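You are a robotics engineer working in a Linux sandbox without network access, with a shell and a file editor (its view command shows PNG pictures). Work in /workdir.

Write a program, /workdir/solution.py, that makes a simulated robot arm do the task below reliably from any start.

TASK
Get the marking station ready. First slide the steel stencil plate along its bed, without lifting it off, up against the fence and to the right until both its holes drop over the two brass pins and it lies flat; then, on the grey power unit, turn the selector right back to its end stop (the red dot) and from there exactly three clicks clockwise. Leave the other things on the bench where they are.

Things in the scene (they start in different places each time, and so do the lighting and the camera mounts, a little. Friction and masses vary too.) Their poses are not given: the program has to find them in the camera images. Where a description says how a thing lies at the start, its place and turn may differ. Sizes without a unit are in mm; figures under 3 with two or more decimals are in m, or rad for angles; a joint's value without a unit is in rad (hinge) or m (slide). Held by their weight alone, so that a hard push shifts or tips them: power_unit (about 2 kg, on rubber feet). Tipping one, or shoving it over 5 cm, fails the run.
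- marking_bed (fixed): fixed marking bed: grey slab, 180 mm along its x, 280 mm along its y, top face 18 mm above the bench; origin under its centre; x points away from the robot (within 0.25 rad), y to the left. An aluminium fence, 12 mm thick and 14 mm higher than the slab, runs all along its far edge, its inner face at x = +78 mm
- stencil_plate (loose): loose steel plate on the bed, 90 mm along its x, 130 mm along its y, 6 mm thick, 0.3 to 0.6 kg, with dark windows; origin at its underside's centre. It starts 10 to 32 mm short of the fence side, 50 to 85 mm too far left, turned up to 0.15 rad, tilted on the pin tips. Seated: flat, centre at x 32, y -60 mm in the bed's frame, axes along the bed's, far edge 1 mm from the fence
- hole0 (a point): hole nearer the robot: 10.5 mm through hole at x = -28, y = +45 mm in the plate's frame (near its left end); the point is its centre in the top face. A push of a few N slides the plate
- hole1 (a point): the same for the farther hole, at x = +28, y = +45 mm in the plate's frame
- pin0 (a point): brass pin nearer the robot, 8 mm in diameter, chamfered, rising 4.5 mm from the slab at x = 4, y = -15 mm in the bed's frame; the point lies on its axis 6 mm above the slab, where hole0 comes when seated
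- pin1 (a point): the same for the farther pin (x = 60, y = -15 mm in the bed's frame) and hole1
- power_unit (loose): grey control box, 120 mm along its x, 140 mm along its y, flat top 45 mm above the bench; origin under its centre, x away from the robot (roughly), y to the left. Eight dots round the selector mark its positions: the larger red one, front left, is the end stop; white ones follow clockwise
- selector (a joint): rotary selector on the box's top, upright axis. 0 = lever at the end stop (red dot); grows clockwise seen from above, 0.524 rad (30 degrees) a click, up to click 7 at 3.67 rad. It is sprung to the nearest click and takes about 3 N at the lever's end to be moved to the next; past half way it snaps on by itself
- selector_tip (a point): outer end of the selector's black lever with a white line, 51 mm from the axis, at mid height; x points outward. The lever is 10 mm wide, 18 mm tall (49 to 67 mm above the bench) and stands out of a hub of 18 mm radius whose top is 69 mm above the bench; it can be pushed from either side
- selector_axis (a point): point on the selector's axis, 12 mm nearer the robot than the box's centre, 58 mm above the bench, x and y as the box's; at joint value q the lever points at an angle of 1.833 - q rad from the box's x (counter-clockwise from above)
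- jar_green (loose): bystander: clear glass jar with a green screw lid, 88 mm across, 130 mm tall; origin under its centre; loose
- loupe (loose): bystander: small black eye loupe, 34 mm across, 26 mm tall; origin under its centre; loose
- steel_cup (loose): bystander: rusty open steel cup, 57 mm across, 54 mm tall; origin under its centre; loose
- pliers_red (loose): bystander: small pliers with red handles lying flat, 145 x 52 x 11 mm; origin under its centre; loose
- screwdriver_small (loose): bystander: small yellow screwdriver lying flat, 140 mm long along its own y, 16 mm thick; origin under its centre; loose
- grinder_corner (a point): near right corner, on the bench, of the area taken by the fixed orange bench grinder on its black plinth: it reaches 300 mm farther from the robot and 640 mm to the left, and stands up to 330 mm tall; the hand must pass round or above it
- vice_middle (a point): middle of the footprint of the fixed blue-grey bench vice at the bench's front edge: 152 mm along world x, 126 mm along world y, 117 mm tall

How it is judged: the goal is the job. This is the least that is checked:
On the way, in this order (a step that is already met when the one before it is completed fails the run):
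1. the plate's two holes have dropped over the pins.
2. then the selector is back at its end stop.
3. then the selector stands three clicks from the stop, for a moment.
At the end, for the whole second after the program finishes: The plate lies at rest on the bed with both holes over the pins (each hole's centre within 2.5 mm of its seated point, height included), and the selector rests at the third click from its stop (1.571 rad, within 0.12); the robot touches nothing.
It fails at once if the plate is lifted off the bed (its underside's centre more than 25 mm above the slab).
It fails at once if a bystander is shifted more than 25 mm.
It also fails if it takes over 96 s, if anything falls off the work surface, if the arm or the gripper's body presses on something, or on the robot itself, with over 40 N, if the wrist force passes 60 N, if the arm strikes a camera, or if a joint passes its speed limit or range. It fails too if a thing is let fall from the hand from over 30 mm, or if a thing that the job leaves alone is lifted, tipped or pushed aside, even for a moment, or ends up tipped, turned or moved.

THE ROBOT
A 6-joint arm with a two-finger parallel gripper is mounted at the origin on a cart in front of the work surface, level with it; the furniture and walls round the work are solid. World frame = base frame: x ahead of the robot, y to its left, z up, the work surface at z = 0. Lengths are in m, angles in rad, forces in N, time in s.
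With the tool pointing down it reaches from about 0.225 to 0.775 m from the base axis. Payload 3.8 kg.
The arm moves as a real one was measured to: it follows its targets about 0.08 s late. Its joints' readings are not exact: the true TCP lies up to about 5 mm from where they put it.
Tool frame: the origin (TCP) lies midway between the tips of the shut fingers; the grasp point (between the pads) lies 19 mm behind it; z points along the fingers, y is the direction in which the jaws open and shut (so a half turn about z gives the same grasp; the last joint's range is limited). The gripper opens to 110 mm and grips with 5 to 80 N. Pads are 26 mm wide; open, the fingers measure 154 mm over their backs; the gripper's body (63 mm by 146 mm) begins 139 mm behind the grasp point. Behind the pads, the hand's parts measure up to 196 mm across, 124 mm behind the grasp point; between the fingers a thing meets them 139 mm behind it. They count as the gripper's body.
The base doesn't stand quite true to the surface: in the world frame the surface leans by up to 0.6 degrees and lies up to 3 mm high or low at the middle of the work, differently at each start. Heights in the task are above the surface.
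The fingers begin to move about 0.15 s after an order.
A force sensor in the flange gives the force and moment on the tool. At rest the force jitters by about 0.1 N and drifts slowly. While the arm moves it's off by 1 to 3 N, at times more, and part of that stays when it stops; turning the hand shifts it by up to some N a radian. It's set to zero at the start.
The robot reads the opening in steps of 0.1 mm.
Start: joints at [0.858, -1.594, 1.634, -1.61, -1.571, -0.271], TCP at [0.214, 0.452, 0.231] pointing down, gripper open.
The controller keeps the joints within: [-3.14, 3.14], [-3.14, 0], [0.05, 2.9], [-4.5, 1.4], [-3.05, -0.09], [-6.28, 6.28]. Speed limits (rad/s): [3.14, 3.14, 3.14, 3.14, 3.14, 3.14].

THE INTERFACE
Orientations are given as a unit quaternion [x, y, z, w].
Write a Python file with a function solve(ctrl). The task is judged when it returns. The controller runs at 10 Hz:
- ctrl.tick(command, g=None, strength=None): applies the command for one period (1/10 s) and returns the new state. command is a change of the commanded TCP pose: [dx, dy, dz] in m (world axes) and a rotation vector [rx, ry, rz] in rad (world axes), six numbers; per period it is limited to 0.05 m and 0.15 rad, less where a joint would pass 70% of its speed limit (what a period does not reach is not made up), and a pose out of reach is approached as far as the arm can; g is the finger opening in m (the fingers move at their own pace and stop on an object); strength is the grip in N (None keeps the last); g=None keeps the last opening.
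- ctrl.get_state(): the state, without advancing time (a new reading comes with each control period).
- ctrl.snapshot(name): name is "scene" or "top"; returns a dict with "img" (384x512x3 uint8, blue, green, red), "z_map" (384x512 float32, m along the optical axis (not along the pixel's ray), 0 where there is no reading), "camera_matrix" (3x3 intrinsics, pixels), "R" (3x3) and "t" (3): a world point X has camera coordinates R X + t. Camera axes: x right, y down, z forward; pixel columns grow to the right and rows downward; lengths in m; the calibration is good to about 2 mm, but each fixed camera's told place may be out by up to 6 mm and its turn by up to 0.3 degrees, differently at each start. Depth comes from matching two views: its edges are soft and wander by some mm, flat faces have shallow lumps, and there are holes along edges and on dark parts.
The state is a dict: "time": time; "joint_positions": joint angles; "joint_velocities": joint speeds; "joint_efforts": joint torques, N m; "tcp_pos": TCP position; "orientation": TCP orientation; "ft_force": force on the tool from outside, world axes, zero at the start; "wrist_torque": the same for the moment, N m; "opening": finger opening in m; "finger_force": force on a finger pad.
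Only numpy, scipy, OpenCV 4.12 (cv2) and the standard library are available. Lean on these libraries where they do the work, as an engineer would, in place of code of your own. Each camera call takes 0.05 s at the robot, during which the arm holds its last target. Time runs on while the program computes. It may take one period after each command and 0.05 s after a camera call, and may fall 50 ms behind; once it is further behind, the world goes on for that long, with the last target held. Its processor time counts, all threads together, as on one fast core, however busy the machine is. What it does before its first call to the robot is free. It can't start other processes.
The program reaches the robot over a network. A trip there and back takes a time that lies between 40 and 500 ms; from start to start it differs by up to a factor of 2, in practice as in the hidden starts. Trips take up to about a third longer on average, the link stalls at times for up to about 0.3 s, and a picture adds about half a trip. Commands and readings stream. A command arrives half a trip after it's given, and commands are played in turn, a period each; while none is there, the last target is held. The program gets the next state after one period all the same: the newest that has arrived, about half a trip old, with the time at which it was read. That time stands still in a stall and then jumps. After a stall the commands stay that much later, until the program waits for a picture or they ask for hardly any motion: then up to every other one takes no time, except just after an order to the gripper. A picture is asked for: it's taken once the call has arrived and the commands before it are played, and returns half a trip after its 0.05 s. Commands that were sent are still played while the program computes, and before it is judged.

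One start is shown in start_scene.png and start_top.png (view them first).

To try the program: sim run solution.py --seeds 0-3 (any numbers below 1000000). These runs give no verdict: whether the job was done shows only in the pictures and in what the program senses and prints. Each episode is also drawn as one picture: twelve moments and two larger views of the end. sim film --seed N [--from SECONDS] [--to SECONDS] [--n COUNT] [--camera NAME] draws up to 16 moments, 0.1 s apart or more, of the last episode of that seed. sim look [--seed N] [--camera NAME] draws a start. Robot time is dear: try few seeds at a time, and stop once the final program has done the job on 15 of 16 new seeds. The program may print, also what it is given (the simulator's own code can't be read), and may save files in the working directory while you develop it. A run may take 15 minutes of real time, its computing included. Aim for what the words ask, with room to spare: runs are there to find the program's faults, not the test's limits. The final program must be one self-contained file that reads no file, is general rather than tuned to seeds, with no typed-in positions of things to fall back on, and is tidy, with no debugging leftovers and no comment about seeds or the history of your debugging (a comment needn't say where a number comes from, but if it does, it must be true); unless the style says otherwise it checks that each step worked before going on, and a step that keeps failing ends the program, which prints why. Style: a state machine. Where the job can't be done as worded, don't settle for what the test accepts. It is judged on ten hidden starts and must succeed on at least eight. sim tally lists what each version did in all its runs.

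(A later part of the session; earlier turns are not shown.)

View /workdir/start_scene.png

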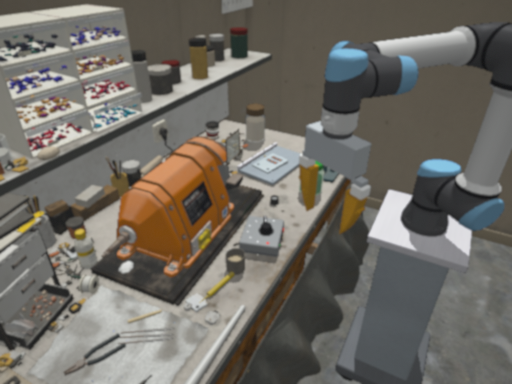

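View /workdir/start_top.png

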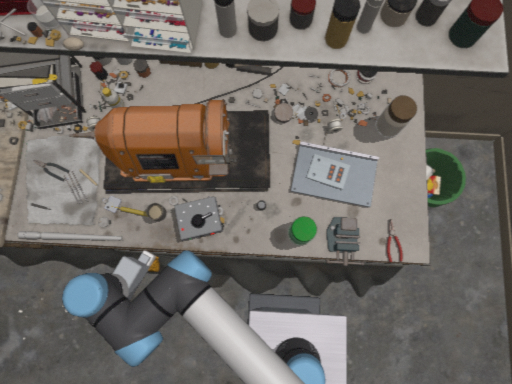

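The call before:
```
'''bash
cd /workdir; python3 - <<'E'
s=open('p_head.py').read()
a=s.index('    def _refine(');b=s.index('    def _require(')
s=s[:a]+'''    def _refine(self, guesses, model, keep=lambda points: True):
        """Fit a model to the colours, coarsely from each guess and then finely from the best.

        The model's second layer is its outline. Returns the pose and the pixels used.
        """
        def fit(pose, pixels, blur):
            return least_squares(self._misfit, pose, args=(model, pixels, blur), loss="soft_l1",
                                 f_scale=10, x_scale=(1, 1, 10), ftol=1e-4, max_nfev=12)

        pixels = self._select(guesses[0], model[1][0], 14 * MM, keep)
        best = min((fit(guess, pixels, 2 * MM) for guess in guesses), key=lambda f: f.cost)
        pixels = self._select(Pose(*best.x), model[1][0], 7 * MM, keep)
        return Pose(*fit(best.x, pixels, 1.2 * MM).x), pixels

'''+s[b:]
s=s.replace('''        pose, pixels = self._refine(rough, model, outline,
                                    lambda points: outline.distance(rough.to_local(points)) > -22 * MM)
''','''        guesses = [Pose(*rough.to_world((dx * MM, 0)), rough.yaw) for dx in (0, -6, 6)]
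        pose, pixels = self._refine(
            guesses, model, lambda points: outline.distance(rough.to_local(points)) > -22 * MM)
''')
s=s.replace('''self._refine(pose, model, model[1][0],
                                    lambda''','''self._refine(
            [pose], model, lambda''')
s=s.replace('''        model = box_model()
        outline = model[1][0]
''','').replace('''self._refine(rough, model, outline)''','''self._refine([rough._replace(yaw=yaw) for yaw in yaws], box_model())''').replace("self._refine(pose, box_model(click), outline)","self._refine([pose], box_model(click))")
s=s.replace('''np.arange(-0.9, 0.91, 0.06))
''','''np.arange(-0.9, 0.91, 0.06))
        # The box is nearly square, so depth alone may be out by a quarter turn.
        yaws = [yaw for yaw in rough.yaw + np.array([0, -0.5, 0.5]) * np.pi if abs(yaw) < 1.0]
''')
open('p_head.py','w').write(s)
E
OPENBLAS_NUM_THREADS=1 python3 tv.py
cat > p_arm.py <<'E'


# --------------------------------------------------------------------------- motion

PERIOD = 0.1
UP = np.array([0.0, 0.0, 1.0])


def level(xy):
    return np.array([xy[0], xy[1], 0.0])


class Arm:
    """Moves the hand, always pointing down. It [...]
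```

```text
    bed 0.186    plate 0.057    power unit 0.114
 0 -0.0044 [ 0.6082 -0.1928  0.0523] [ 0.1 18.4] -0.113 [ 0.4276  0.3011 -0.3147] 7 [0.27 0.09 0.38]
    bed 0.186    plate 0.058    power unit 0.115
 0 -0.0046 [ 0.6083 -0.1928  0.0524] [ 0.1 18.4] -0.113 [ 0.4276  0.3011 -0.3147] 7 [0.24 0.08 0.33]
    bed 0.19    plate 0.067    power unit 0.139
 1 0.0019 [ 0.6529 -0.1281  0.2349] [15.3  3.1] -0.082 [0.4195 0.1807 0.0217] 5 [0.17 0.06 0.3 ]
    bed 0.194    plate 0.067    power unit 0.138
 1 0.0024 [ 0.6528 -0.1281  0.2349] [15.3  3.1] -0.082 [0.4194 0.1807 0.0212] 5 [0.25 0.09 0.33]
    bed 0.169    plate 0.046    power unit 0.162
 2 -0.0001 [ 0.6101 -0.2363  0.0954] [ 2.9 -8.6] 0.147 [0.4452 0.2773 0.1798] 1 [0.2  0.08 0.23]
    bed 0.168    plate 0.047    power unit 0.16
 2 -0.0001 [ 0.61   -0.2363  0.0957] [ 2.9 -8.6] 0.146 [0.4452 0.2773 0.1795] 1 [0.22 0.08 0.23]
    bed 0.223    plate 0.094    power unit 0.186
 3 -0.0012 [ 0.6016 -0.1296 -0.1029] [ 1.3 15.4] 0.049 [0.4297 0.3225 0.5002] 6 [0.22 0.07 0.27]
    bed 0.226    plate 0.094    power unit 0.186
 3 -0.0009 [ 0.6015 -0.1296 -0.1029] [ 1.4 15.4] 0.05 [0.4297 0.3225 0.5002] 6 [0.23 0.09 0.31]
    bed 0.226    plate 0.05    power unit 0.116
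 4 0.0057 [ 0.5898 -0.143   0.1382] [14.3 21.8] -0.05 [0.4383 0.2652 0.1512] 6 [0.32 0.09 0.31]
    bed 0.225    plate 0.05    power unit 0.115
 4 0.0055 [ 0.5899 -0.1431  0.1381] [14.2 21.8] -0.051 [0.4383 0.2652 0.1509] 6 [0.27 0.09 0.32]
    bed 0.217    plate 0.041    power unit 0.124
 5 -0.0005 [ 0.6004 -0.0817  0.0697] [ 4.8 -0.3] -0.132 [ 0.4283  0.3062 -0.3383] 1 [0.26 0.1  0.28]
    bed 0.218    plate 0.042    power unit 0.124
 5 -0.0001 [ 0.6003 -0.0816  0.0698] [ 4.8 -0.3] -0.132 [ 0.4282  0.3061 -0.3399] 1 [0.21 0.1  0.24]
seed 0: ran (42.91 s, 0.25 s of it while the program computed)
  peaks (forces smoothed over 0.04 s; joint_speed as a share of its limit): {'wrist_N': 19.46, 'joint_speed': 0.44}
  printed:
    Pose(x=np.float64(0.6100604493010551), y=np.float64(-0.23627758892413805), yaw=np.float64(0.09541043857753756)) Pose(x=np.float64(0.6137299753585678), y=np.float64(-0.2445488169439833), yaw=np.float64(0.24209180973036593)) Pose(x=np.float64(0.4452195641595202), y=np.float64(0.2772776641762331), yaw=np.float64(0.1797636226996734)) 1 -0.00013699832774394238
    8.6083 touch [ 0.53920668 -0.25176521  0.01785007]
    15.6917 touch [ 0.58649798 -0.24726764  0.01954002]
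    [-0.02450228 -0.00869537]
    20.7 touch [ 0.63279067 -0.14733761  0.01856314]
    28.9 touch [ 0.64193841 -0.21365427  0.02031193]
    [0.0338882  0.01948355]
    [ 0.03147931 -0.06092632] -0.015813181376117952
    37.0417 touch [0.43358067 0.27521367 0.04775074]
    log 0
seed 0 drawn, picture: /workdir/pics/film_7_0.png
1 run
3.01 [420.7   5.2 211.4] [ 22.7 -50.0  -2.3] -0.73 [ 4.1 -4.3  0.3] 0.05 70.0 0.0
3.11 [432.6 -20.7 210.3] [ 22.1 -48.6  -2.2] -0.77 [ 6.7 -2.1 -0.2] 0.05 70.0 0.0
3.21 [444.2 -45.9 209.2] [ 21.4 -46.9  -2.2] -0.80 [ 5.6 -4.3 -0.2] 0.05 70.0 0.0
3.30 [454.6 -68.4 208.2] [ 21.5 -47.0  -2.2] -0.83 [ 6.3 -4.4 -0.6] 0.05 70.0 0.0
3.41 [466.3 -93.9 207.1] [ 19.5 -42.8  -2.0] -0.86 [ 5.5 -4.7  0.2] 0.06 70.0 0.0
3.49 [ 475.0 -112.7  206.2] [ 20.1 -43.9  -2.0] -0.89 [ 6.6 -3.8 -0.6] 0.07 70.0 0.0
3.60 [ 485.7 -135.8  205.2] [ 18.0 -39.2  -1.8] -0.92 [ 6.0 -4.9 -1.3] 0.06 70.0 0.0
3.71 [ 495.6 -157.4  204.2] [ 15.8 -34.4  -1.6] -0.95 [ 6.9 -5.9 -0.2] 0.08 70.0 0.0
3.81 [ 504.0 -175.7  203.4] [ 14.3 -31.1  -1.4] -0.97 [ 7.4 -5.7 -0.8] 0.08 70.0 0.0
3.89 [ 510.5 -189.8  202.8] [ 13.9 -30.2  -1.4] -0.99 [ 7.5 -5.5 -0.8] 0.08 70.0 0.0
3.99 [ 517.5 -205.0  202.1] [ 12.0 -26.0  -1.2] -1.00 [ 7.1 -5.0  0.4] 0.06 70.0 0.0
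4.09 [ 523.7 -218.3  201.5] [  9.9 -21.5  -0.9] -1.02 [ 7.5 -6.2 -0.0] 0.06 70.0 0.0
4.21 [ 529.6 -231.2  200.9] [  7.0 -15.1  -0.6] -1.03 [ 8.0 -6.5  0.1] 0.08 70.0 0.0
4.31 [ 533.6 -239.9  200.5] [  4.8 -10.4  -0.4] -1.03 [ 7.6 -6.4 -0.8] 0.08 70.0 0.0
4.40 [ 536.3 -245.9  200.2] [ 2.7 -5.8 -0.2] -1.03 [ 7.0 -6.3 -0.0] 0.08 70.0 0.0
4.51 [ 538.3 -250.1  200.0] [ 0.8 -1.6 -5.8] -1.03 [ 7.7 -6.8 -0.2] 0.08 70.0 0.0
4.61 [ 539.1 -251.6  199.0] [ -0.0  -0.0 -20.2] -1.03 [ 7.3 -6.2  1.1] 0.08 70.0 0.0
4.71 [ 539.4 -251.9  192.3] [ -0.3   0.2 -35.9] -1.03 [ 7.4 -6.9  2.4] 0.10 70.0 0.0
4.81 [ 539.5 -252.0  176.9] [ -0.4   0.3 -46.9] -1.03 [ 7.3 -7.2  1.3] 0.08 70.0 0.0
4.90 [ 539.4 -252.0  156.5] [ -0.4   0.3 -54.5] -1.03 [ 8.0 -6.9  1.2] 0.10 70.0 0.0
5.01 [ 539.4 -251.9  128.2] [ -0.3   0.2 -52.7] -1.03 [ 8.4 -7.0  0.5] 0.07 70.0 0.0
5.08 [ 539.3 -251.9  107.5] [ -0.3   0.2 -54.3] -1.03 [ 7.4 -6.3 -1.0] 0.09 70.0 0.0
5.19 [ 539.2 -251.8   78.7] [ -0.1   0.1 -41.0] -1.03 [ 7.1 -7.7 -0.9] 0.08 70.0 0.0
5.31 [ 538.9 -251.6   53.0] [  0.1  -0.1 -21.0] -1.03 [ 7.9 -7.1 -2.0] 0.09 70.0 0.0
5.41 [ 538.7 -251.5   38.3] [ 0.3 -0.2 -6.3] -1.03 [ 7.0 -5.7 -2.0] 0.09 70.0 0.0
5.51 [ 538.8 -251.5   32.5] [ 0.3 -0.2 -0.5] -1.03 [ 7.3 -6.6 -0.8] 0.08 70.0 0.0
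5.61 [ 539.0 -251.6   31.9] [ 0.1 -0.1  0.1] -1.03 [ 7.6 -6.2  0.3] 0.08 70.0 0.0
5.71 [ 539.1 -251.7   32.0] [ 0.0 -0.0 -0.6] -1.03 [ 7.6 -6.6  0.1] 0.08 70.0 0.0
5.80 [ 539.1 -251.7   31.9] [-0.0  0.0 -1.1] -1.03 [ 7.5 -6.3 -0.0] 0.10 70.0 0.0
5.90 [ 539.1 -251.7   31.4] [-0.0 -0.0 -1.2] -1.03 [ 7.5 -6.6  0.3] 0.07 70.0 0.0
6.01 [ 539.1 -251.7   30.8] [ 0.0 -0.0 -1.2] -1.03 [ 7.5 -6.1  0.2] 0.08 70.0 0.0
6.11 [ 539.1 -251.7   30.2] [-0.0  0.0 -1.2] -1.03 [ 7.5 -6.3  0.2] 0.10 70.0 0.0
6.21 [ 539.1 -251.7   29.6] [ 0.0 -0.0 -1.2] -1.03 [ 7.5 -6.5 -0.0] 0.09 70.0 0.0
6.29 [ 539.1 -251.7   29.1] [-0.0 -0.0 -1.3] -1.03 [ 7.4 -6.7  0.0] 0.08 70.0 0.0
6.41 [ 539.1 -251.7   28.4] [-0.0 -0.0 -1.2] -1.03 [ 7.7 -6.3  0.1] 0.07 70.0 0.0
6.51 [ 539.1 -251.7   27.8] [-0.0 -0.0 -1.2] -1.03 [ 7.1 -6.6  0.2] 0.09 70.0 0.0
6.61 [ 539.1 -251.7   27.2] [ 0.0 -0.0 -1.2] -1.03 [ 7.6 -6.1 -0.1] 0.09 70.0 0.0
6.70 [ 539.1 -251.7   26.6] [-0.0 -0.0 -1.2] -1.03 [ 7.7 -6.1  0.3] 0.08 70.0 0.0
6.80 [ 539.1 -251.7   26.0] [-0.0 -0.0 -1.2] -1.03 [ 7.3 -6.1  0.4] 0.07 70.0 0.0
6.90 [ 539.1 -251.7   25.4] [ 0.0 -0.0 -1.2] -1.03 [ 7.1 -6.4  0.7] 0.08 70.0 0.0
6.99 [ 539.1 -251.7   24.9] [-0.0 -0.0 -1.3] -1.03 [ 7.7 -6.1  0.3] 0.07 70.0 0.0
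7.11 [ 539.1 -251.7   24.2] [-0.0 -0.0 -1.2] -1.03 [ 7.1 -6.0  0.1] 0.08 70.0 0.0
7.21 [ 539.1 -251.7   23.6] [-0.0 -0.0 -1.2] -1.03 [ 7.2 -6.2  0.2] 0.08 70.0 0.0
7.30 [ 539.1 -251.7   23.0] [-0.0 -0.0 -1.2] -1.03 [ 7.7 -6.3  0.0] 0.09 70.0 0.0
7.41 [ 539.1 -251.7   22.4] [-0.0 -0.0 -1.2] -1.03 [ 7.3 -6.5  0.2] 0.08 70.0 0.0
7.51 [ 539.1 -251.7   21.8] [ 0.0 -0.0 -1.2] -1.03 [ 7.5 -6.1 -0.1] 0.08 70.0 0.0
7.59 [ 539.1 -251.7   21.3] [ 0.0 -0.0 -1.3] -1.03 [ 7.8 -6.3  0.0] 0.09 70.0 0.0
7.70 [ 539.1 -251.7   20.6] [-0.0 -0.0 -1.2] -1.03 [ 7.7 -6.2  0.1] 0.09 70.0 0.0
7.80 [ 539.1 -251.7   20.0] [ 0.0 -0.0 -1.2] -1.03 [ 8.0 -5.9  0.1] 0.09 70.0 0.0
7.90 [ 539.1 -251.7   19.4] [ 0.0 -0.0 -1.2] -1.03 [ 7.6 -6.0  0.1] 0.10 70.0 0.0
8.01 [ 539.1 -251.7   18.8] [-0.0 -0.0 -1.2] -1.03 [ 7.5 -6.4  0.3] 0.08 70.0 0.0
8.10 [ 539.1 -251.7   18.3] [-0.0  0.0 -1.3] -1.03 [ 7.7 -5.7  2.4] 0.10 70.0 1.0
8.21 [ 539.2 -251.8   17.9] [-0.1  0.1 -1.5] -1.03 [ 5.9 -5.2  7.1] 0.11 70.0 3.3
8.31 [ 539.3 -251.8   17.5] [-0.1  0.1  0.3] -1.03 [ 4.1 -4.4 12.2] 0.11 70.0 5.8
8.41 [ 539.3 -251.8   17.5] [-0.1  0.1  0.3] -1.03 [ 3.7 -4.3 12.1] 0.12 70.0 5.9
8.50 [ 539.3 -251.8   18.1] [-0.1  0.0 -0.2] -1.03 [ 6.4 -5.3  3.9] 0.13 70.0 1.8
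8.61 [ 539.3 -251.8   18.1] [-0.1  0.0 -0.2] -1.03 [ 6.4 -5.9  3.8] 0.12 70.0 1.8
8.71 [ 539.3 -251.8   18.1] [-0.2  0.1  1.8] -1.03 [ 6.6 -5.9  3.8] 0.13 70.0 1.8
8.79 [ 539.2 -251.7   18.2] [-0.1  0.0  1.6] -1.03 [ 7.1 -6.0  2.2] 0.11 70.0 1.2
8.91 [ 539.1 -251.7   19.6] [-0.0  0.0  0.2] -1.03 [ 7.5 -6.6  0.4] 0.08 70.0 0.0
9.01 [ 539.1 -251.7   19.9] [-0.0  0.0 -0.0] -1.03 [ 7.4 -6.4 -0.0] 0.08 70.0 0.0
9.09 [ 539.1 -251.7   19.9] [ 0.8  0.1 -0.0] -1.03 [ 7.1 -6.4  0.0] 0.08 70.0 0.0
9.21 [ 539.2 -251.6   19.8] [1.4 0.1 0.0] -1.03 [ 6.9 -6.8 -0.1] 0.08 70.0 0.0
9.31 [ 539.9 -251.6   19.9] [ 1.5  0.1 -0.0] -1.03 [ 7.4 -6.9  0.0] 0.10 70.0 0.0
9.39 [ 540.6 -251.5   19.9] [ 1.7  0.1 -0.0] -1.03 [ 7.1 -6.2 -0.0] 0.09 70.0 0.0
9.45 [ 541.0 -251.5   19.9] [ 2.0  0.2 -0.0] -1.03 [ 7.3 -6.4 -0.2] 0.08 70.0 0.0
9.59 [ 542.2 -251.4   19.9] [ 1.7  0.2 -0.0] -1.03 [ 7.5 -6.5 -0.0] 0.07 70.0 0.0
9.71 [ 543.1 -251.3   19.9] [ 1.5  0.1 -0.0] -1.03 [ 7.3 -6.6 -0.4] 0.07 70.0 0.0
9.80 [ 543.8 -251.2   19.8] [1.6 0.1 0.0] -1.03 [ 7.3 -6.4 -0.2] 0.08 70.0 0.0
9.91 [ 544.7 -251.1   19.9] [ 1.5  0.1 -0.0] -1.03 [ 7.1 -6.7  0.1] 0.07 70.0 0.0
9.99 [ 545.4 -251.1   19.8] [1.7 0.1 0.0] -1.03 [ 7.0 -6.5  0.0] 0.10 70.0 0.0
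10.11 [ 546.3 -251.0   19.9] [ 1.5  0.1 -0.0] -1.03 [ 7.0 -6.2  0.2] 0.08 70.0 0.0
10.21 [ 547.1 -250.9   19.9] [ 1.5  0.1 -0.0] -1.03 [ 7.2 -6.3 -0.3] 0.07 70.0 0.0
10.30 [ 547.8 -250.9   19.9] [ 1.6  0.2 -0.0] -1.03 [ 7.4 -6.7  0.2] 0.09 70.0 0.0
10.40 [ 548.6 -250.8   19.9] [ 1.6  0.1 -0.0] -1.03 [ 7.1 -6.2 -0.0] 0.08 70.0 0.0
10.51 [ 549.5 -250.7   19.9] [ 1.5  0.1 -0.0] -1.03 [ 7.3 -6.2  0.1] 0.08 70.0 0.0
10.61 [ 550.2 -250.6   19.8] [1.6 0.1 0.0] -1.03 [ 7.0 -6.6 -0.2] 0.10 70.0 0.1
10.71 [ 551.0 -250.5   19.8] [1.6 0.1 0.0] -1.03 [ 6.9 -6.5 -0.0] 0.09 70.0 0.2
10.81 [ 551.8 -250.4   19.8] [1.6 0.1 0.0] -1.03 [ 6.8 -6.5  0.3] 0.09 70.0 0.2
10.90 [ 552.6 -250.4   19.8] [1.7 0.1 0.0] -1.03 [ 7.1 -6.2  0.2] 0.08 70.0 0.1
11.01 [ 553.4 -250.3   19.8] [1.6 0.1 0.0] -1.03 [ 7.0 -6.3 -0.3] 0.09 70.0 0.1
11.10 [ 554.1 -250.2   19.8] [1.7 0.1 0.0] -1.03 [ 6.8 -6.8 -0.2] 0.07 70.0 0.2
11.21 [ 555.0 -250.1   19.8] [1.6 0.1 0.0] -1.03 [ 6.7 -6.1 -0.5] 0.08 70.0 0.2
11.31 [ 555.8 -250.1   19.8] [1.6 0.1 0.0] -1.03 [ 6.4 -6.4 -0.4] 0.10 70.0 0.2
11.39 [ 556.4 -250.0   19.8] [1.8 0.1 0.0] -1.03 [ 6.0 -6.3  0.1] 0.09 70.0 0.5
11.50 [ 557.2 -249.9   19.8] [1.7 0.1 0.0] -1.03 [ 6.0 -6.0 -0.5] 0.07 70.0 0.5
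11.61 [ 558.1 -249.8   19.8] [1.7 0.1 0.1] -1.03 [ 6.0 -6.2  0.1] 0.09 70.0 0.5
11.68 [ 558.7 -249.8   19.8] [1.9 0.1 0.0] -1.03 [ 6.4 -6.1  0.5] 0.10 70.0 0.5
11.80 [ 559.6 -249.7   19.8] [1.7 0.1 0.0] -1.03 [ 6.6 -6.0  0.3] 0.10 70.0 0.5
11.91 [ 560.5 -249.6   19.8] [1.7 0.1 0.0] -1.03 [ 6.5 -6.3  0.4] 0.11 70.0 0.5
12.01 [ 561.3 -249.5   19.8] [1.7 0.1 0.0] -1.03 [ 6.5 -6.7 -0.3] 0.12 70.0 0.5
12.11 [ 562.1 -249.4   19.8] [1.7 0.1 0.0] -1.03 [ 6.5 -6.3  0.3] 0.10 70.0 0.5
12.20 [ 562.8 -249.4   19.8] [1.7 0.1 0.1] -1.03 [ 6.5 -6.2  0.4] 0.10 70.0 0.5
12.30 [ 563.6 -249.3   19.8] [1.7 0.1 0.0] -1.03 [ 5.9 -5.8 -0.0] 0.09 70.0 0.5
12.39 [ 564.4 -249.3   19.8] [1.8 0.2 0.0] -1.03 [ 6.2 -6.1  0.4] 0.09 70.0 0.5
12.50 [ 565.2 -249.2   19.8] [1.8 0.1 0.0] -1.03 [ 5.9 -6.1  0.3] 0.07 70.0 0.8
12.60 [ 565.8 -249.1   19.7] [1.9 0.1 0.1] -1.03 [ 5.5 -6.3 -0.5] 0.08 70.0 0.8
12.70 [ 566.8 -249.0   19.8] [1.8 0.1 0.1] -1.03 [ 6.6 -6.2 -0.5] 0.08 70.0 0.4
12.81 [ 567.6 -248.9   19.8] [1.7 0.1 0.1] -1.03 [ 6.9 -5.4 -0.4] 0.12 70.0 0.4
12.88 [ 568.2 -248.8   19.8] [1.9 0.1 0.1] -1.03 [ 6.4 -6.1 -0.2] 0.10 70.0 0.4
13.00 [ 569.2 -248.7   19.7] [1.8 0.1 0.1] -1.03 [ 6.6 -6.4 -0.5] 0.10 70.0 0.4
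13.09 [ 569.9 -248.7   19.7] [1.8 0.1 0.1] -1.03 [ 6.5 -6.0 -0.4] 0.10 70.0 0.4
13.20 [ 570.8 -248.6   19.7] [1.8 0.1 0.1] -1.03 [ 6.5 -6.1 -0.1] 0.09 70.0 0.4
13.30 [ 571.6 -248.5   19.8] [1.8 0.1 0.1] -1.03 [ 6.3 -6.7 -0.9] 0.08 70.0 0.4
13.41 [ 572.4 -248.4   19.8] [1.7 0.1 0.1] -1.03 [ 6.0 -6.4 -0.4] 0.11 70.0 0.4
13.50 [ 573.2 -248.4   19.8] [1.8 0.1 0.1] -1.03 [ 6.0 -6.0 -0.3] 0.10 70.0 0.4
13.61 [ 574.0 -248.3   19.8] [1.7 0.1 0.1] -1.03 [ 6.4 -6.0 -0.2] 0.10 70.0 0.4
13.69 [ 574.7 -248.2   19.8] [1.8 0.1 0.1] -1.03 [ 6.5 -5.9 -0.0] 0.09 70.0 0.4
13.80 [ 575.5 -248.1   19.8] [1.8 0.1 0.1] -1.03 [ 6.2 -6.5 -0.1] 0.11 70.0 0.4
13.90 [ 576.4 -248.1   19.8] [1.7 0.1 0.1] -1.03 [ 6.0 -6.1  0.0] 0.10 70.0 0.4
14.01 [ 577.2 -248.0   19.8] [1.7 0.1 0.1] -1.03 [ 6.0 -5.9  0.0] 0.11 70.0 0.5
14.10 [ 577.9 -247.9   19.8] [1.8 0.1 0.1] -1.03 [ 6.0 -5.9  0.4] 0.09 70.0 0.4
14.21 [ 578.8 -247.8   19.8] [1.7 0.1 0.1] -1.03 [ 6.3 -6.2  0.2] 0.10 70.0 0.4
14.30 [ 579.5 -247.8   19.8] [1.7 0.1 0.1] -1.03 [ 6.3 -5.9 -0.1] 0.10 70.0 0.4
14.39 [ 580.3 -247.7   19.8] [1.8 0.1 0.1] -1.03 [ 6.3 -6.2 -0.2] 0.09 70.0 0.4
14.50 [ 581.1 -247.6   19.8] [1.7 0.1 0.1] -1.03 [ 6.3 -6.0  0.0] 0.10 70.0 0.4
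14.58 [ 581.8 -247.6   19.8] [1.9 0.1 0.1] -1.03 [ 6.4 -6.0 -0.6] 0.10 70.0 0.5
14.71 [ 582.8 -247.5   19.8] [1.7 0.1 0.1] -1.03 [ 6.4 -6.2 -0.3] 0.11 70.0 0.5
14.81 [ 583.6 -247.4   19.8] [1.7 0.1 0.1] -1.03 [ 6.6 -6.0  0.0] 0.11 70.0 0.5
14.90 [ 584.3 -247.3   19.8] [1.8 0.1 0.1] -1.03 [ 6.1 -6.5 -0.2] 0.11 70.0 0.5
15.00 [ 585.1 -247.2   19.8] [1.8 0.1 0.1] -1.03 [ 6.1 -6.3 -0.3] 0.10 70.0 0.5
15.10 [ 585.7 -247.2   19.7] [1.9 0.2 0.1] -1.03 [ 4.2 -6.7  0.5] 0.19 70.0 1.6
15.21 [ 586.2 -247.3   19.6] [2.2 0.3 0.2] -1.03 [ 0.4 -7.6  1.3] 0.26 70.0 3.3
15.29 [ 586.5 -247.3   19.5] [2.7 0.4 0.3] -1.03 [-3.3 -6.9  2.9] 0.23 70.0 5.2
15.41 [ 586.9 -247.3   19.4] [-0.4 -0.0  0.1] -1.03 [-8.3 -7.4  5.1] 0.19 70.0 7.8
15.51 [ 586.7 -247.4   19.3] [-0.2  0.1  0.2] -1.03 [-7.2 -7.2  5.0] 0.19 70.0 7.3
15.60 [ 586.1 -247.4   19.4] [0.4 0.2 0.1] -1.03 [ 1.9 -7.6  2.2] 0.27 70.0 2.7
15.69 [ 586.0 -247.4   19.5] [0.5 0.2 0.1] -1.03 [ 2.8 -7.1  1.4] 0.25 70.0 2.3
15.80 [ 586.0 -247.4   19.4] [-2.0 -0.1  0.1] -1.03 [ 2.9 -7.0  1.5] 0.25 70.0 2.4
15.89 [ 585.8 -247.4   19.5] [-4.3 -0.3  0.1] -1.03 [ 4.6 -6.9  1.4] 0.22 70.0 1.8
16.01 [ 583.8 -247.5   19.5] [-2.3 -0.2  6.3] -1.03 [ 7.5 -6.1  0.3] 0.08 70.0 0.0
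16.10 [ 581.7 -247.6   20.3] [-0.2 -0.2 19.3] -1.03 [ 7.7 -6.2 -1.1] 0.08 70.0 0.0
16.20 [ 581.3 -247.6   26.4] [ 0.3 -0.2 26.9] -1.03 [ 7.3 -6.8 -2.3] 0.08 70.0 0.0
16.30 [ 581.4 -247.7   39.0] [ 0.1 -0.0 20.5] -1.03 [ 7.9 -7.2 -0.8] 0.09 70.0 0.0
16.40 [ 581.7 -247.9   52.1] [-0.2  0.1  7.5] -1.03 [ 6.8 -7.1  1.2] 0.10 70.0 0.0
16.51 [ 581.8 -247.9   59.0] [0.1 1.0 0.5] -1.05 [ 7.8 -6.0  0.7] 0.07 70.0 0.0
16.61 [ 581.7 -247.6   59.7] [ 1.4  3.0 -0.2] -1.08 [ 7.7 -6.3 -0.7] 0.09 65.2 0.0
16.71 [ 582.0 -246.8   59.6] [ 2.9  5.7 -0.1] -1.14 [ 7.4 -6.3 -0.2] 0.09 47.7 0.0
16.81 [ 583.2 -244.5   59.5] [ 4.2  8.3 -0.1] -1.21 [ 7.4 -6.9  0.1] 0.09 45.3 0.0
16.90 [ 584.8 -241.3   59.4] [ 5.5 10.8 -0.2] -1.30 [ 8.5 -7.6 -0.1] 0.10 45.1 0.0
17.00 [ 587.2 -236.7   59.4] [ 6.4 12.7 -0.2] -1.40 [ 7.7 -8.8  0.0] 0.10 45.0 0.0
17.11 [ 590.3 -230.6   59.3] [ 7.0 13.7 -0.2] -1.52 [ 7.8 -9.1  1.3] 0.11 45.0 0.0
17.21 [ 593.6 -224.1   59.2] [ 7.5 14.8 -0.3] -1.63 [  8.2 -10.6  -0.6] 0.13 45.0 0.0
17.31 [ 597.2 -217.0   59.0] [ 7.9 15.5 -0.3] -1.76 [  6.7 -11.6  -0.3] 0.14 45.0 0.0
17.40 [ 600.7 -210.1   58.9] [ 8.4 16.6 -0.3] -1.88 [  6.9 -12.5  -0.3] 0.14 45.0 0.0
17.50 [ 604.7 -202.3   58.8] [ 8.5 16.6 -0.3] -2.00 [  7.2 -13.3  -0.2] 0.14 45.0 0.0
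17.60 [ 608.7 -194.4   58.6] [ 8.3 16.3 -0.3] -2.12 [  6.9 -14.4  -1.3] 0.16 45.0 0.0
17.71 [ 613.0 -186.0   58.5] [ 7.6 14.9 -0.3] -2.23 [  5.0 -16.0  -0.2] 0.17 45.0 0.0
17.81 [ 616.9 -178.4   58.4] [ 7.1 13.9 -0.2] -2.34 [  5.5 -17.0  -0.1] 0.17 45.0 0.0
17.90 [ 620.2 -171.8   58.3] [ 6.6 13.1 -0.2] -2.42 [  4.8 -16.6  -0.2] 0.16 45.0 0.0
< truncated lines 190-245 >
...60 [  0.6 -17.3   0.4] 0.17 45.0 0.8
23.61 [ 635.6 -169.2   20.5] [ 0.4 -2.9  0.1] -2.60 [  0.9 -17.7   0.2] 0.18 45.0 0.8
23.70 [ 635.8 -170.1   20.5] [ 0.4 -3.0  0.0] -2.60 [  0.5 -17.8   1.0] 0.17 45.0 0.8
23.79 [ 635.9 -171.0   20.5] [ 0.4 -3.1  0.0] -2.60 [  0.9 -17.5   0.7] 0.17 45.0 0.8
23.91 [ 636.1 -172.1   20.6] [ 0.4 -2.9  0.0] -2.60 [  1.5 -17.8   0.6] 0.16 45.0 0.8
24.01 [ 636.3 -173.2   20.6] [ 0.3 -2.9 -0.0] -2.60 [  1.0 -18.3   0.4] 0.19 45.0 0.4
24.06 [ 636.3 -173.7   20.6] [ 0.4 -3.3 -0.0] -2.60 [  1.5 -18.2  -0.6] 0.19 45.0 0.5
24.06 [ 636.3 -173.7   20.6] [ 0.5 -4.3 -0.0] -2.60 [  1.5 -18.2  -0.6] 0.19 45.0 0.5
24.31 [ 636.6 -176.2   20.5] [ 0.4 -2.8  0.1] -2.60 [  1.4 -18.6  -0.5] 0.18 45.0 0.4
24.39 [ 636.7 -176.8   20.5] [ 0.5 -3.2  0.1] -2.60 [  1.5 -18.3  -0.3] 0.19 45.0 0.4
24.49 [ 636.8 -177.5   20.5] [ 0.5 -3.5  0.1] -2.60 [  1.3 -18.2  -0.4] 0.17 45.0 0.5
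24.60 [ 636.9 -178.6   20.5] [ 0.5 -3.4  0.1] -2.60 [  1.4 -17.9  -0.2] 0.17 45.0 0.5
24.70 [ 637.1 -179.6   20.5] [ 0.5 -3.4  0.1] -2.60 [  0.8 -18.0  -0.7] 0.18 45.0 0.5
24.79 [ 637.2 -180.5   20.5] [ 0.5 -3.5  0.1] -2.60 [  0.8 -18.3  -0.4] 0.17 45.0 0.5
24.90 [ 637.3 -181.5   20.5] [ 0.5 -3.4  0.1] -2.60 [  1.1 -18.2  -0.5] 0.18 45.0 0.5
25.01 [ 637.5 -182.6   20.5] [ 0.5 -3.3  0.1] -2.60 [  0.9 -18.4  -0.3] 0.18 45.0 0.5
25.10 [ 637.6 -183.5   20.5] [ 0.5 -3.4  0.1] -2.60 [  1.0 -18.4  -0.6] 0.18 45.0 0.5
25.21 [ 637.7 -184.6   20.5] [ 0.5 -3.4  0.1] -2.60 [  1.3 -18.0  -0.2] 0.17 45.0 0.5
25.30 [ 637.9 -185.5   20.5] [ 0.5 -3.4  0.1] -2.60 [  1.2 -18.3  -0.4] 0.17 45.0 0.5
25.40 [ 638.0 -186.5   20.5] [ 0.5 -3.4  0.1] -2.60 [  1.4 -18.4  -0.4] 0.18 45.0 0.5
25.49 [ 638.1 -187.4   20.5] [ 0.5 -3.5  0.1] -2.60 [  1.7 -17.8  -0.3] 0.16 45.0 0.5
25.60 [ 638.3 -188.5   20.5] [ 0.5 -3.4  0.1] -2.60 [  1.4 -18.6  -0.4] 0.19 45.0 0.5
25.70 [ 638.4 -189.5   20.5] [ 0.5 -3.4  0.1] -2.60 [  1.0 -18.4   0.1] 0.17 45.0 0.5
25.78 [ 638.5 -190.3   20.5] [ 0.5 -3.6  0.1] -2.60 [  1.4 -17.8  -0.0] 0.15 45.0 0.5
25.78 [ 638.5 -190.3   20.5] [ 0.7 -4.6  0.1] -2.60 [  1.4 -17.8  -0.0] 0.15 45.0 0.5
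26.00 [ 638.8 -192.5   20.5] [ 0.5 -3.4  0.1] -2.60 [  1.3 -18.1  -0.1] 0.18 45.0 0.5
26.10 [ 638.9 -193.5   20.5] [ 0.5 -3.4  0.1] -2.60 [  1.2 -18.4   0.2] 0.17 45.0 0.5
26.20 [ 639.1 -194.4   20.5] [ 0.5 -3.4  0.1] -2.60 [  0.8 -18.6  -0.7] 0.18 45.0 0.5
26.29 [ 639.2 -195.3   20.5] [ 0.5 -3.5  0.1] -2.60 [  1.2 -18.1  -1.0] 0.16 45.0 0.5
26.41 [ 639.4 -196.5   20.5] [ 0.5 -3.4  0.1] -2.60 [  1.0 -18.4  -0.7] 0.16 45.0 0.5
26.50 [ 639.5 -197.4   20.5] [ 0.5 -3.4  0.1] -2.60 [  0.9 -18.2  -0.1] 0.18 45.0 0.5
26.60 [ 639.6 -198.4   20.5] [ 0.5 -3.4  0.1] -2.60 [  0.8 -18.4  -0.4] 0.18 45.0 0.5
26.70 [ 639.7 -199.4   20.5] [ 0.5 -3.4  0.1] -2.60 [  1.1 -18.0  -0.6] 0.17 45.0 0.5
26.80 [ 639.9 -200.4   20.5] [ 0.5 -3.4  0.1] -2.60 [  1.1 -18.6  -0.6] 0.18 45.0 0.5
26.90 [ 640.0 -201.4   20.5] [ 0.5 -3.4  0.1] -2.60 [  0.9 -18.6  -0.5] 0.18 45.0 0.5
26.92 [ 640.0 -201.5   20.5] [ 0.6 -4.3  0.1] -2.60 [  1.2 -18.2  -0.6] 0.18 45.0 0.5
26.92 [ 640.0 -201.5   20.5] [ 0.8 -5.3  0.1] -2.60 [  1.2 -18.2  -0.6] 0.18 45.0 0.5
27.20 [ 640.4 -204.3   20.5] [ 0.5 -3.5  0.1] -2.60 [  1.0 -18.6  -0.3] 0.18 45.0 0.4
27.30 [ 640.5 -205.0   20.5] [ 0.5 -3.7  0.1] -2.60 [  1.6 -18.1  -0.9] 0.18 45.0 0.5
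27.41 [ 640.7 -206.1   20.5] [ 0.5 -3.7  0.1] -2.60 [  1.2 -18.3  -0.1] 0.17 45.0 0.5
27.49 [ 640.8 -206.9   20.5] [ 0.6 -3.9  0.1] -2.60 [  1.6 -17.8  -0.1] 0.18 45.0 0.5
27.60 [ 640.9 -208.0   20.5] [ 0.5 -3.7  0.1] -2.60 [  1.3 -18.7  -0.1] 0.17 45.0 0.0
27.71 [ 641.1 -209.2   20.6] [ 0.5 -3.5  0.0] -2.60 [  1.1 -18.9   0.3] 0.18 45.0 0.0
27.78 [ 641.2 -210.0   20.5] [ 0.5 -3.8  0.0] -2.60 [  1.3 -18.8   0.1] 0.16 45.0 0.0
27.91 [ 641.4 -211.1   20.5] [ 0.5 -3.7  0.0] -2.60 [  1.7 -18.3  -0.0] 0.20 45.0 0.5
27.99 [ 641.5 -211.9   20.5] [ 0.5 -3.9  0.0] -2.60 [  1.3 -17.5  -0.0] 0.21 45.0 0.9
28.10 [ 641.7 -212.5   20.5] [ 0.5 -4.2  0.1] -2.60 [  1.4 -14.5   0.9] 0.21 45.0 2.3
28.20 [ 641.8 -213.1   20.4] [ 0.5 -4.6  0.2] -2.60 [  0.6 -11.7   0.7] 0.21 45.0 3.7
28.31 [ 641.9 -213.7   20.3] [ 0.5 -5.0  0.3] -2.60 [ 0.2 -8.8  1.8] 0.21 45.0 5.3
28.40 [ 642.0 -214.1   20.2] [-0.1  0.5  0.1] -2.60 [-0.1 -6.0  2.6] 0.20 45.0 6.6
28.42 [ 642.1 -214.2   20.2] [-0.1  0.6  0.1] -2.60 [-0.5 -5.3  3.0] 0.20 45.0 6.9
28.42 [ 642.1 -214.2   20.2] [-0.1  0.6  0.1] -2.60 [-0.5 -5.3  3.0] 0.20 45.0 6.9
28.70 [ 641.9 -214.3   20.0] [0.0 0.7 0.3] -2.60 [ -1.4 -11.4   3.0] 0.40 45.1 9.5
28.78 [ 641.9 -213.1   20.2] [-0.0 -0.6  0.1] -2.60 [  0.3 -15.0   1.3] 0.34 45.1 5.9
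28.90 [ 641.9 -213.0   20.2] [ 0.0 -0.7  0.1] -2.60 [  0.5 -15.7   0.9] 0.33 45.1 5.8
28.99 [ 641.9 -213.0   20.2] [-0.2  1.8  0.1] -2.60 [  0.7 -15.5   1.1] 0.33 45.1 5.9
29.10 [ 641.9 -212.8   20.2] [-0.4  4.1  0.1] -2.60 [  0.7 -17.0   1.0] 0.32 45.1 5.3
29.20 [ 641.6 -210.9   20.2] [-0.2  2.2  4.8] -2.60 [  1.3 -19.0  -0.1] 0.16 45.0 0.2
29.30 [ 641.4 -208.9   20.8] [ 0.1  0.3 16.9] -2.60 [  1.4 -19.2  -1.0] 0.18 45.0 0.0
29.41 [ 641.2 -208.5   26.4] [ 0.3 -0.2 30.4] -2.60 [  1.2 -20.0  -0.9] 0.17 45.0 0.0
29.50 [ 641.2 -208.5   38.0] [ 0.2 -0.1 42.5] -2.60 [  0.8 -18.1  -1.3] 0.20 45.0 0.0
29.60 [ 641.4 -208.6   56.7] [ 0.1 -0.1 50.0] -2.60 [  0.9 -18.9  -2.3] 0.19 45.0 0.0
29.71 [ 641.5 -208.7   82.1] [-0.1  0.0 51.8] -2.60 [  1.6 -19.1  -1.8] 0.18 45.0 0.0
29.80 [ 641.6 -208.7  106.1] [-0.2  0.1 54.1] -2.60 [  1.3 -18.8  -0.6] 0.18 45.0 0.0
29.89 [ 641.7 -208.8  130.8] [-0.2  0.1 52.9] -2.60 [  1.9 -19.0  -1.1] 0.18 45.0 0.0
30.01 [ 641.8 -208.8  161.3] [-0.3  0.1 41.5] -2.60 [  2.0 -19.2  -0.5] 0.19 45.0 0.0
30.10 [ 641.8 -208.8  182.8] [-0.3  0.1 32.9] -2.60 [  0.8 -19.9   1.5] 0.17 45.0 0.0
30.15 [ 641.7 -208.8  192.9] [-0.3  0.1 27.4] -2.60 [  0.6 -19.7   0.5] 0.19 45.0 0.0
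30.15 [ 641.7 -208.8  192.9] [-0.3  0.1 27.4] -2.60 [  0.6 -19.7   0.5] 0.19 45.0 0.0
30.40 [ 641.7 -208.8  219.8] [-1.0  2.0  0.4] -2.61 [  1.8 -19.3   0.7] 0.19 45.0 0.0
30.50 [ 641.5 -208.7  220.4] [-3.3  7.6 -0.2] -2.61 [  1.9 -19.4  -0.3] 0.18 45.0 0.0
30.61 [ 641.0 -207.7  220.3] [-6.7 15.6 -0.3] -2.61 [  1.9 -19.8  -0.1] 0.18 62.0 0.0
30.71 [ 639.4 -204.0  220.1] [-10.3  24.0  -0.4] -2.61 [  1.3 -19.7   0.2] 0.19 77.8 0.0
30.81 [ 636.3 -196.8  220.0] [-13.6  31.7  -0.6] -2.62 [  1.3 -19.7   0.3] 0.19 79.8 0.0
30.90 [ 632.2 -187.3  219.8] [-17.0  39.6  -0.8] -2.63 [  1.7 -19.9   0.0] 0.17 80.0 0.0
31.01 [ 626.1 -172.8  219.5] [-19.3  44.8  -0.9] -2.63 [  1.5 -19.4  -0.2] 0.19 80.0 0.0
31.10 [ 619.8 -158.1  219.2] [-22.3  51.7  -1.1] -2.64 [  1.5 -20.1   0.7] 0.18 80.0 0.0
31.21 [ 611.3 -138.2  218.8] [-23.7  54.9  -1.2] -2.65 [  1.5 -19.8   0.5] 0.19 80.0 0.0
31.30 [ 603.2 -119.4  218.4] [-26.2  60.7  -1.3] -2.66 [  1.5 -18.7  -0.2] 0.18 80.0 0.0
31.40 [593.7 -97.2 218.0] [-27.7  64.0  -1.4] -2.67 [  0.8 -20.3   0.2] 0.18 80.0 0.0
31.51 [582.7 -71.4 217.5] [-28.0  64.5  -1.4] -2.68 [  0.4 -19.2   1.0] 0.17 80.0 0.0
31.61 [571.9 -46.4 216.9] [-28.7  66.2  -1.5] -2.69 [  1.0 -19.8   0.6] 0.19 80.0 0.0
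31.71 [560.8 -20.5 216.4] [-29.2  67.2  -1.5] -2.70 [ -0.1 -19.5  -0.2] 0.17 80.0 0.0
31.81 [549.5   6.0 215.8] [-29.3  67.4  -1.5] -2.71 [  1.2 -19.6   0.4] 0.19 80.0 0.0
31.82 [548.5   8.2 215.8] [-39.6  91.5  -2.0] -2.72 [  2.1 -19.4   0.2] 0.19 80.0 0.0
32.00 [527.4  57.3 214.7] [-29.5  67.9  -1.5] -2.73 [  0.5 -19.8  -0.2] 0.18 80.0 0.0
32.11 [520.0  74.3 214.5] [-32.6  75.4  -1.8] -2.74 [  2.0 -23.4  -0.0] 0.18 80.0 0.0
32.20 [512.0  92.9 213.8] [-34.6  80.0  -1.7] -2.74 [  0.7 -20.5  -0.3] 0.17 80.0 0.0
32.31 [500.2 120.3 213.3] [-32.1  74.1  -1.6] -2.75 [  1.6 -20.7  -1.5] 0.18 80.0 0.0
32.40 [490.5 143.0 212.9] [-30.8  71.0  -1.6] -2.76 [  0.2 -19.2   0.1] 0.18 80.0 0.0
32.49 [481.2 164.7 212.4] [-29.0  66.9  -1.5] -2.77 [  0.7 -18.0   0.7] 0.17 80.0 0.0
32.61 [470.1 190.3 211.8] [-24.3  56.1  -1.2] -2.77 [ -0.4 -20.2   0.5] 0.18 80.0 0.0
32.69 [462.8 207.1 211.5] [-22.3  51.5  -1.1] -2.78 [ -0.1 -18.9   0.8] 0.17 80.0 0.0
32.81 [453.8 228.1 211.0] [-17.1  39.5  -0.9] -2.78 [ -0.2 -19.6   0.3] 0.19 80.0 0.0
32.91 [447.1 243.4 210.7] [-12.9  29.8  -0.7] -2.78 [  0.0 -19.7  -0.4] 0.17 80.0 0.0
33.00 [442.1 255.1 210.5] [-8.7 20.0 -0.5] -2.78 [ -0.7 -19.5   0.3] 0.17 80.0 0.0
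33.44 [433.4 275.2 210.0] [ 0.0 -0.0 -6.5] -2.78 [  0.3 -19.7   0.3] 0.19 80.0 0.0
33.53 [433.5 275.2 208.8] [ -0.1  -0.1 -22.6] -2.78 [ -0.3 -20.1   1.4] 0.19 80.0 0.0
33.64 [433.9 275.3 200.2] [ -0.4  -0.2 -38.3] -2.78 [  0.7 -19.7   2.0] 0.17 80.0 0.0
33.74 [433.9 275.3 182.2] [ -0.5  -0.2 -48.2] -2.78 [  0.3 -20.3   0.3] 0.18 80.0 0.0
33.85 [433.9 275.3 155.5] [ -0.5  -0.2 -49.4] -2.78 [  1.0 -21.1   1.3] 0.18 80.0 0.0
33.94 [433.8 275.3 130.0] [ -0.4  -0.1 -48.3] -2.78 [  0.5 -19.9   0.8] 0.18 80.0 0.0
34.05 [433.6 275.2 100.8] [ -0.2  -0.1 -36.2] -2.78 [  0.1 -19.8   0.1] 0.16 80.0 0.0
34.15 [433.3 275.1  78.2] [  0.1   0.0 -20.2] -2.78 [  0.6 -20.1  -0.3] 0.18 80.0 0.0
34.24 [433.0 275.0  64.7] [ 0.4  0.1 -6.7] -2.78 [ -0.1 -20.1  -1.1] 0.19 80.0 0.0
34.35 [433.1 275.0  58.5] [ 0.3  0.1 -0.5] -2.78 [  0.5 -20.1  -0.7] 0.18 80.0 0.0
34.39 [433.2 275.1  58.0] [0.2 0.1 0.0] -2.78 [ -0.2 -20.1  -0.1] 0.19 80.0 0.0
34.39 [433.2 275.1  58.0] [0.2 0.1 0.0] -2.78 [ -0.2 -20.1  -0.1] 0.19 80.0 0.0
34.65 [433.4 275.1  58.0] [ 0.0 -0.0  0.0] -2.78 [ -0.0 -20.2   0.6] 0.17 80.0 0.0
34.73 [433.4 275.1  58.0] [-0.0 -0.0 -0.6] -2.78 [ -0.1 -20.2   0.4] 0.18 80.0 0.0
34.85 [433.4 275.1  58.0] [-0.0 -0.0 -1.2] -2.78 [  0.1 -19.9   0.3] 0.19 80.0 0.0
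34.95 [433.4 275.1  57.6] [-0.0 -0.0 -1.4] -2.78 [  0.1 -20.1   0.3] 0.18 80.0 0.0
35.04 [433.4 275.1  57.1] [-0.0 -0.0 -1.5] -2.78 [ -0.0 -19.5   0.3] 0.18 80.0 0.0
35.13 [433.4 275.1  56.5] [ 0.0 -0.0 -1.5] -2.78 [  0.3 -19.8  -0.0] 0.17 80.0 0.0
35.23 [433.4 275.1  56.0] [-0.0 -0.0 -1.6] -2.78 [ -0.0 -19.9   0.1] 0.18 80.0 0.0
35.35 [433.4 275.1  55.2] [ 0.0 -0.0 -1.4] -2.78 [ -0.2 -19.9   0.7] 0.18 80.0 0.0
35.45 [433.4 275.1  54.6] [-0.0 -0.0 -1.4] -2.78 [ -0.4 -19.9   0.3] 0.17 80.0 0.0
35.54 [433.4 275.1  54.1] [-0.0 -0.0 -1.5] -2.78 [ -0.3 -20.2   0.3] 0.19 80.0 0.0
35.64 [433.4 275.1  53.5] [ 0.0 -0.0 -1.5] -2.78 [  0.2 -20.0   0.4] 0.18 80.0 0.0
35.74 [433.4 275.1  52.9] [ 0.0 -0.0 -1.5] -2.78 [ -0.5 -20.1  -0.1] 0.18 80.0 0.0
35.84 [433.4 275.1  52.3] [-0.0 -0.0 -1.5] -2.78 [ -0.5 -19.8   0.4] 0.19 80.0 0.0
35.95 [433.4 275.1  51.6] [ 0.0 -0.0 -1.4] -2.78 [ -0.3 -19.6   0.7] 0.18 80.0 0.0
36.05 [433.4 275.1  51.0] [ 0.0 -0.0 -1.4] -2.78 [ -0.1 -20.1   0.6] 0.19 80.0 0.0
36.14 [433.4 275.1  50.5] [ 0.0 -0.0 -1.5] -2.78 [ -0.2 -19.7   0.3] 0.18 80.0 0.0
36.25 [433.4 275.1  49.8] [-0.0 -0.0 -1.4] -2.78 [  0.1 -19.8   0.5] 0.18 80.0 0.0
36.35 [433.4 275.1  49.2] [ 0.0 -0.0 -1.4] -2.78 [ -0.5 -20.2   0.3] 0.20 80.0 0.0
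36.45 [433.4 275.1  48.6] [ 0.0 -0.0 -1.4] -2.78 [ -0.3 -19.9   0.2] 0.19 80.0 0.0
36.54 [433.5 275.2  48.1] [-0.0 -0.0 -1.5] -2.78 [ -1.2 -19.9   3.2] 0.19 80.0 1.6
36.65 [433.6 275.2  47.8] [-0.2 -0.1 -1.8] -2.78 [ -3.0 -20.7   8.8] 0.18 80.0 4.4
36.73 [433.7 275.2  47.5] [-0.1 -0.0  0.3] -2.78 [ -4.6 -20.9  13.6] 0.17 80.0 6.7
36.84 [433.8 275.3  47.1] [-0.2 -0.1  0.6] -2.78 [ -6.7 -22.4  19.7] 0.19 80.0 9.8
36.94 [433.7 275.3  47.7] [-0.1 -0.0  0.0] -2.78 [ -3.6 -21.2   9.2] 0.18 80.0 4.4
37.04 [433.6 275.2  48.0] [-0.0 -0.0 -0.3] -2.78 [ -2.3 -20.9   4.9] 0.19 80.0 2.5
37.14 [433.6 275.2  48.0] [-0.1 -0.1  3.7] -2.78 [ -2.2 -20.7   5.5] 0.17 80.0 2.6
37.25 [433.6 275.2  48.0] [-0.2 -0.1  7.7] -2.78 [ -1.8 -20.5   4.1] 0.19 80.0 2.4
37.35 [433.4 275.2  50.4] [-0.0 -0.0  5.4] -2.78 [ -0.3 -19.8  -0.1] 0.18 80.0 0.0
37.44 [433.4 275.2  53.9] [-0.0 -0.0  1.8] -2.78 [ -0.3 -20.1  -0.1] 0.19 80.0 0.0
37.54 [433.5 275.2  55.7] [-0.1 -0.0  0.0] -2.78 [ -0.0 -20.1  -0.2] 0.18 80.0 0.0
37.65 [433.4 275.2  55.8] [-0.0 -0.0 -0.0] -2.78 [ -0.2 -20.0   0.1] 0.16 80.0 0.0
37.75 [433.4 275.1  55.8] [-0.0 -0.0 -0.0] -2.78 [  0.0 -20.3  -0.3] 0.18 80.0 0.0
37.84 [433.4 275.1  55.8] [-0.0 -0.0 -0.0] -2.78 [ -0.0 -19.9  -0.0] 0.17 80.0 0.0
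37.95 [433.4 275.1  55.8] [ 0.0 -0.0 -0.0] -2.78 [ -0.1 -19.8   0.1] 0.19 80.0 0.0
38.05 [433.4 275.1  55.7] [ 0.0 -0.0  0.0] -2.78 [ -0.4 -20.3  -0.2] 0.18 57.2 0.0
38.15 [432.2 275.3  55.4] [ 1.2 -0.2  0.4] -2.78 [-10.1 -19.8   4.5] 0.21 39.8 5.0
38.24 [432.2 275.3  55.4] [ 1.2 -0.2  0.4] -2.78 [ -9.0 -20.0   3.8] 0.20 34.0 5.3
38.35 [432.4 275.3  55.4] [ 1.0 -0.2  0.3] -2.78 [ -7.1 -19.4   2.5] 0.19 34.0 5.0
38.43 [432.4 275.3  55.4] [ 1.0 -0.2  0.3] -2.78 [ -7.1 -19.6   2.8] 0.21 34.0 5.0
38.55 [432.5 275.3  55.4] [ 1.0 -0.2  0.3] -2.78 [ -7.1 -19.2   2.5] 0.17 34.0 5.0
38.65 [432.5 275.3  55.4] [ 1.0 -0.2  0.3] -2.78 [ -7.1 -19.3   2.3] 0.19 34.0 5.0
38.74 [432.4 275.3  55.4] [ 1.0 -0.2  0.3] -2.78 [ -7.5 -19.3   2.4] 0.19 34.0 5.0
38.85 [432.5 275.3  55.4] [ 1.0 -0.2  0.3] -2.78 [ -7.1 -19.4   2.2] 0.18 34.0 5.0
38.93 [432.4 275.3  55.4] [ 1.0 -0.2  0.3] -2.78 [ -7.3 -19.3   2.2] 0.19 34.0 5.0
39.04 [432.4 275.3  55.4] [ 1.0 -0.2  0.3] -2.78 [ -7.1 -19.2   2.1] 0.18 34.0 5.0
39.15 [432.4 275.3  55.4] [ 1.0 -0.2  0.3] -2.78 [ -7.4 -19.1   2.3] 0.19 34.0 5.0
39.25 [432.5 275.3  55.4] [ 1.0 -0.2  0.3] -2.78 [ -7.3 -19.3   2.6] 0.20 34.0 5.0
39.35 [432.4 275.3  55.4] [ 1.0 -0.2  0.3] -2.78 [ -7.2 -19.5   2.4] 0.18 34.0 5.0
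39.44 [432.5 275.3  55.4] [ 1.0 -0.2  0.3] -2.78 [ -7.0 -19.3   2.3] 0.19 34.0 5.0
39.55 [432.4 275.3  55.4] [ 1.0 -0.2  0.3] -2.78 [ -7.2 -19.4   2.3] 0.18 34.0 5.0
39.64 [432.4 275.3  55.4] [ 1.0 -0.2  0.3] -2.78 [ -7.0 -19.1   2.3] 0.19 34.0 5.0
39.75 [432.5 275.3  55.4] [ 1.0 -0.2  0.3] -2.78 [ -7.1 -19.2   2.3] 0.18 34.0 5.0
39.85 [432.4 275.3  55.4] [ 1.0 -0.2  0.3] -2.78 [ -7.1 -19.5   2.5] 0.19 34.0 5.0
39.94 [432.4 275.3  55.4] [ 1.0 -0.2  0.3] -2.78 [ -7.1 -19.1   2.3] 0.19 34.0 5.0
40.05 [432.4 275.3  55.4] [ 1.0 -0.2  0.3] -2.78 [ -7.5 -19.2   2.5] 0.19 34.0 5.0
40.15 [433.4 275.2  55.8] [ 0.1 -0.1 -0.0] -2.78 [ -0.3 -19.7  -0.4] 0.17 56.9 0.0
40.25 [433.4 275.1  55.8] [-0.0 -0.0 -0.0] -2.78 [ -0.1 -20.0  -0.3] 0.16 77.1 0.0
40.34 [433.4 275.1  55.8] [-0.0 -0.0 -0.0] -2.78 [ -0.3 -20.1  -0.1] 0.19 79.5 0.0
40.44 [433.4 275.1  55.7] [ 0.0 -0.0  0.0] -2.78 [ -0.2 -20.1  -0.2] 0.17 80.0 0.0
40.55 [433.4 275.1  55.8] [ 0.0 -0.0 -0.0] -2.78 [ -0.0 -20.0  -0.2] 0.18 80.0 0.0
40.65 [433.4 275.1  55.8] [ 0.0 -0.0  0.0] -2.78 [ -0.2 -19.8   0.1] 0.18 80.0 0.0
40.74 [433.4 275.1  55.8] [-0.0 -0.0  6.2] -2.78 [ -0.1 -19.9  -0.1] 0.18 80.0 0.0
40.83 [433.4 275.1  55.8] [-0.0 -0.0 22.5] -2.78 [ -0.1 -19.7  -0.4] 0.18 80.0 0.0
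40.93 [433.2 275.1  58.8] [ 0.2  0.1 42.6] -2.78 [ -0.0 -19.4  -0.8] 0.19 80.0 0.0
41.05 [433.2 275.0  72.5] [ 0.2  0.1 55.4] -2.78 [ -0.4 -20.5  -2.0] 0.18 80.0 0.0
41.14 [433.4 275.1  91.1] [ 0.0  0.0 63.2] -2.78 [ -0.8 -19.4  -0.9] 0.17 80.0 0.0
41.24 [433.6 275.2 116.1] [-0.2 -0.1 61.4] -2.78 [  0.1 -20.2  -0.3] 0.18 80.0 0.0
41.33 [433.7 275.2 138.2] [-0.3 -0.1 55.6] -2.78 [  0.6 -19.0  -0.2] 0.18 80.0 0.0
41.44 [433.7 275.3 167.2] [-0.3 -0.1 32.8] -2.78 [ -0.1 -20.1  -0.7] 0.17 80.0 0.0
```

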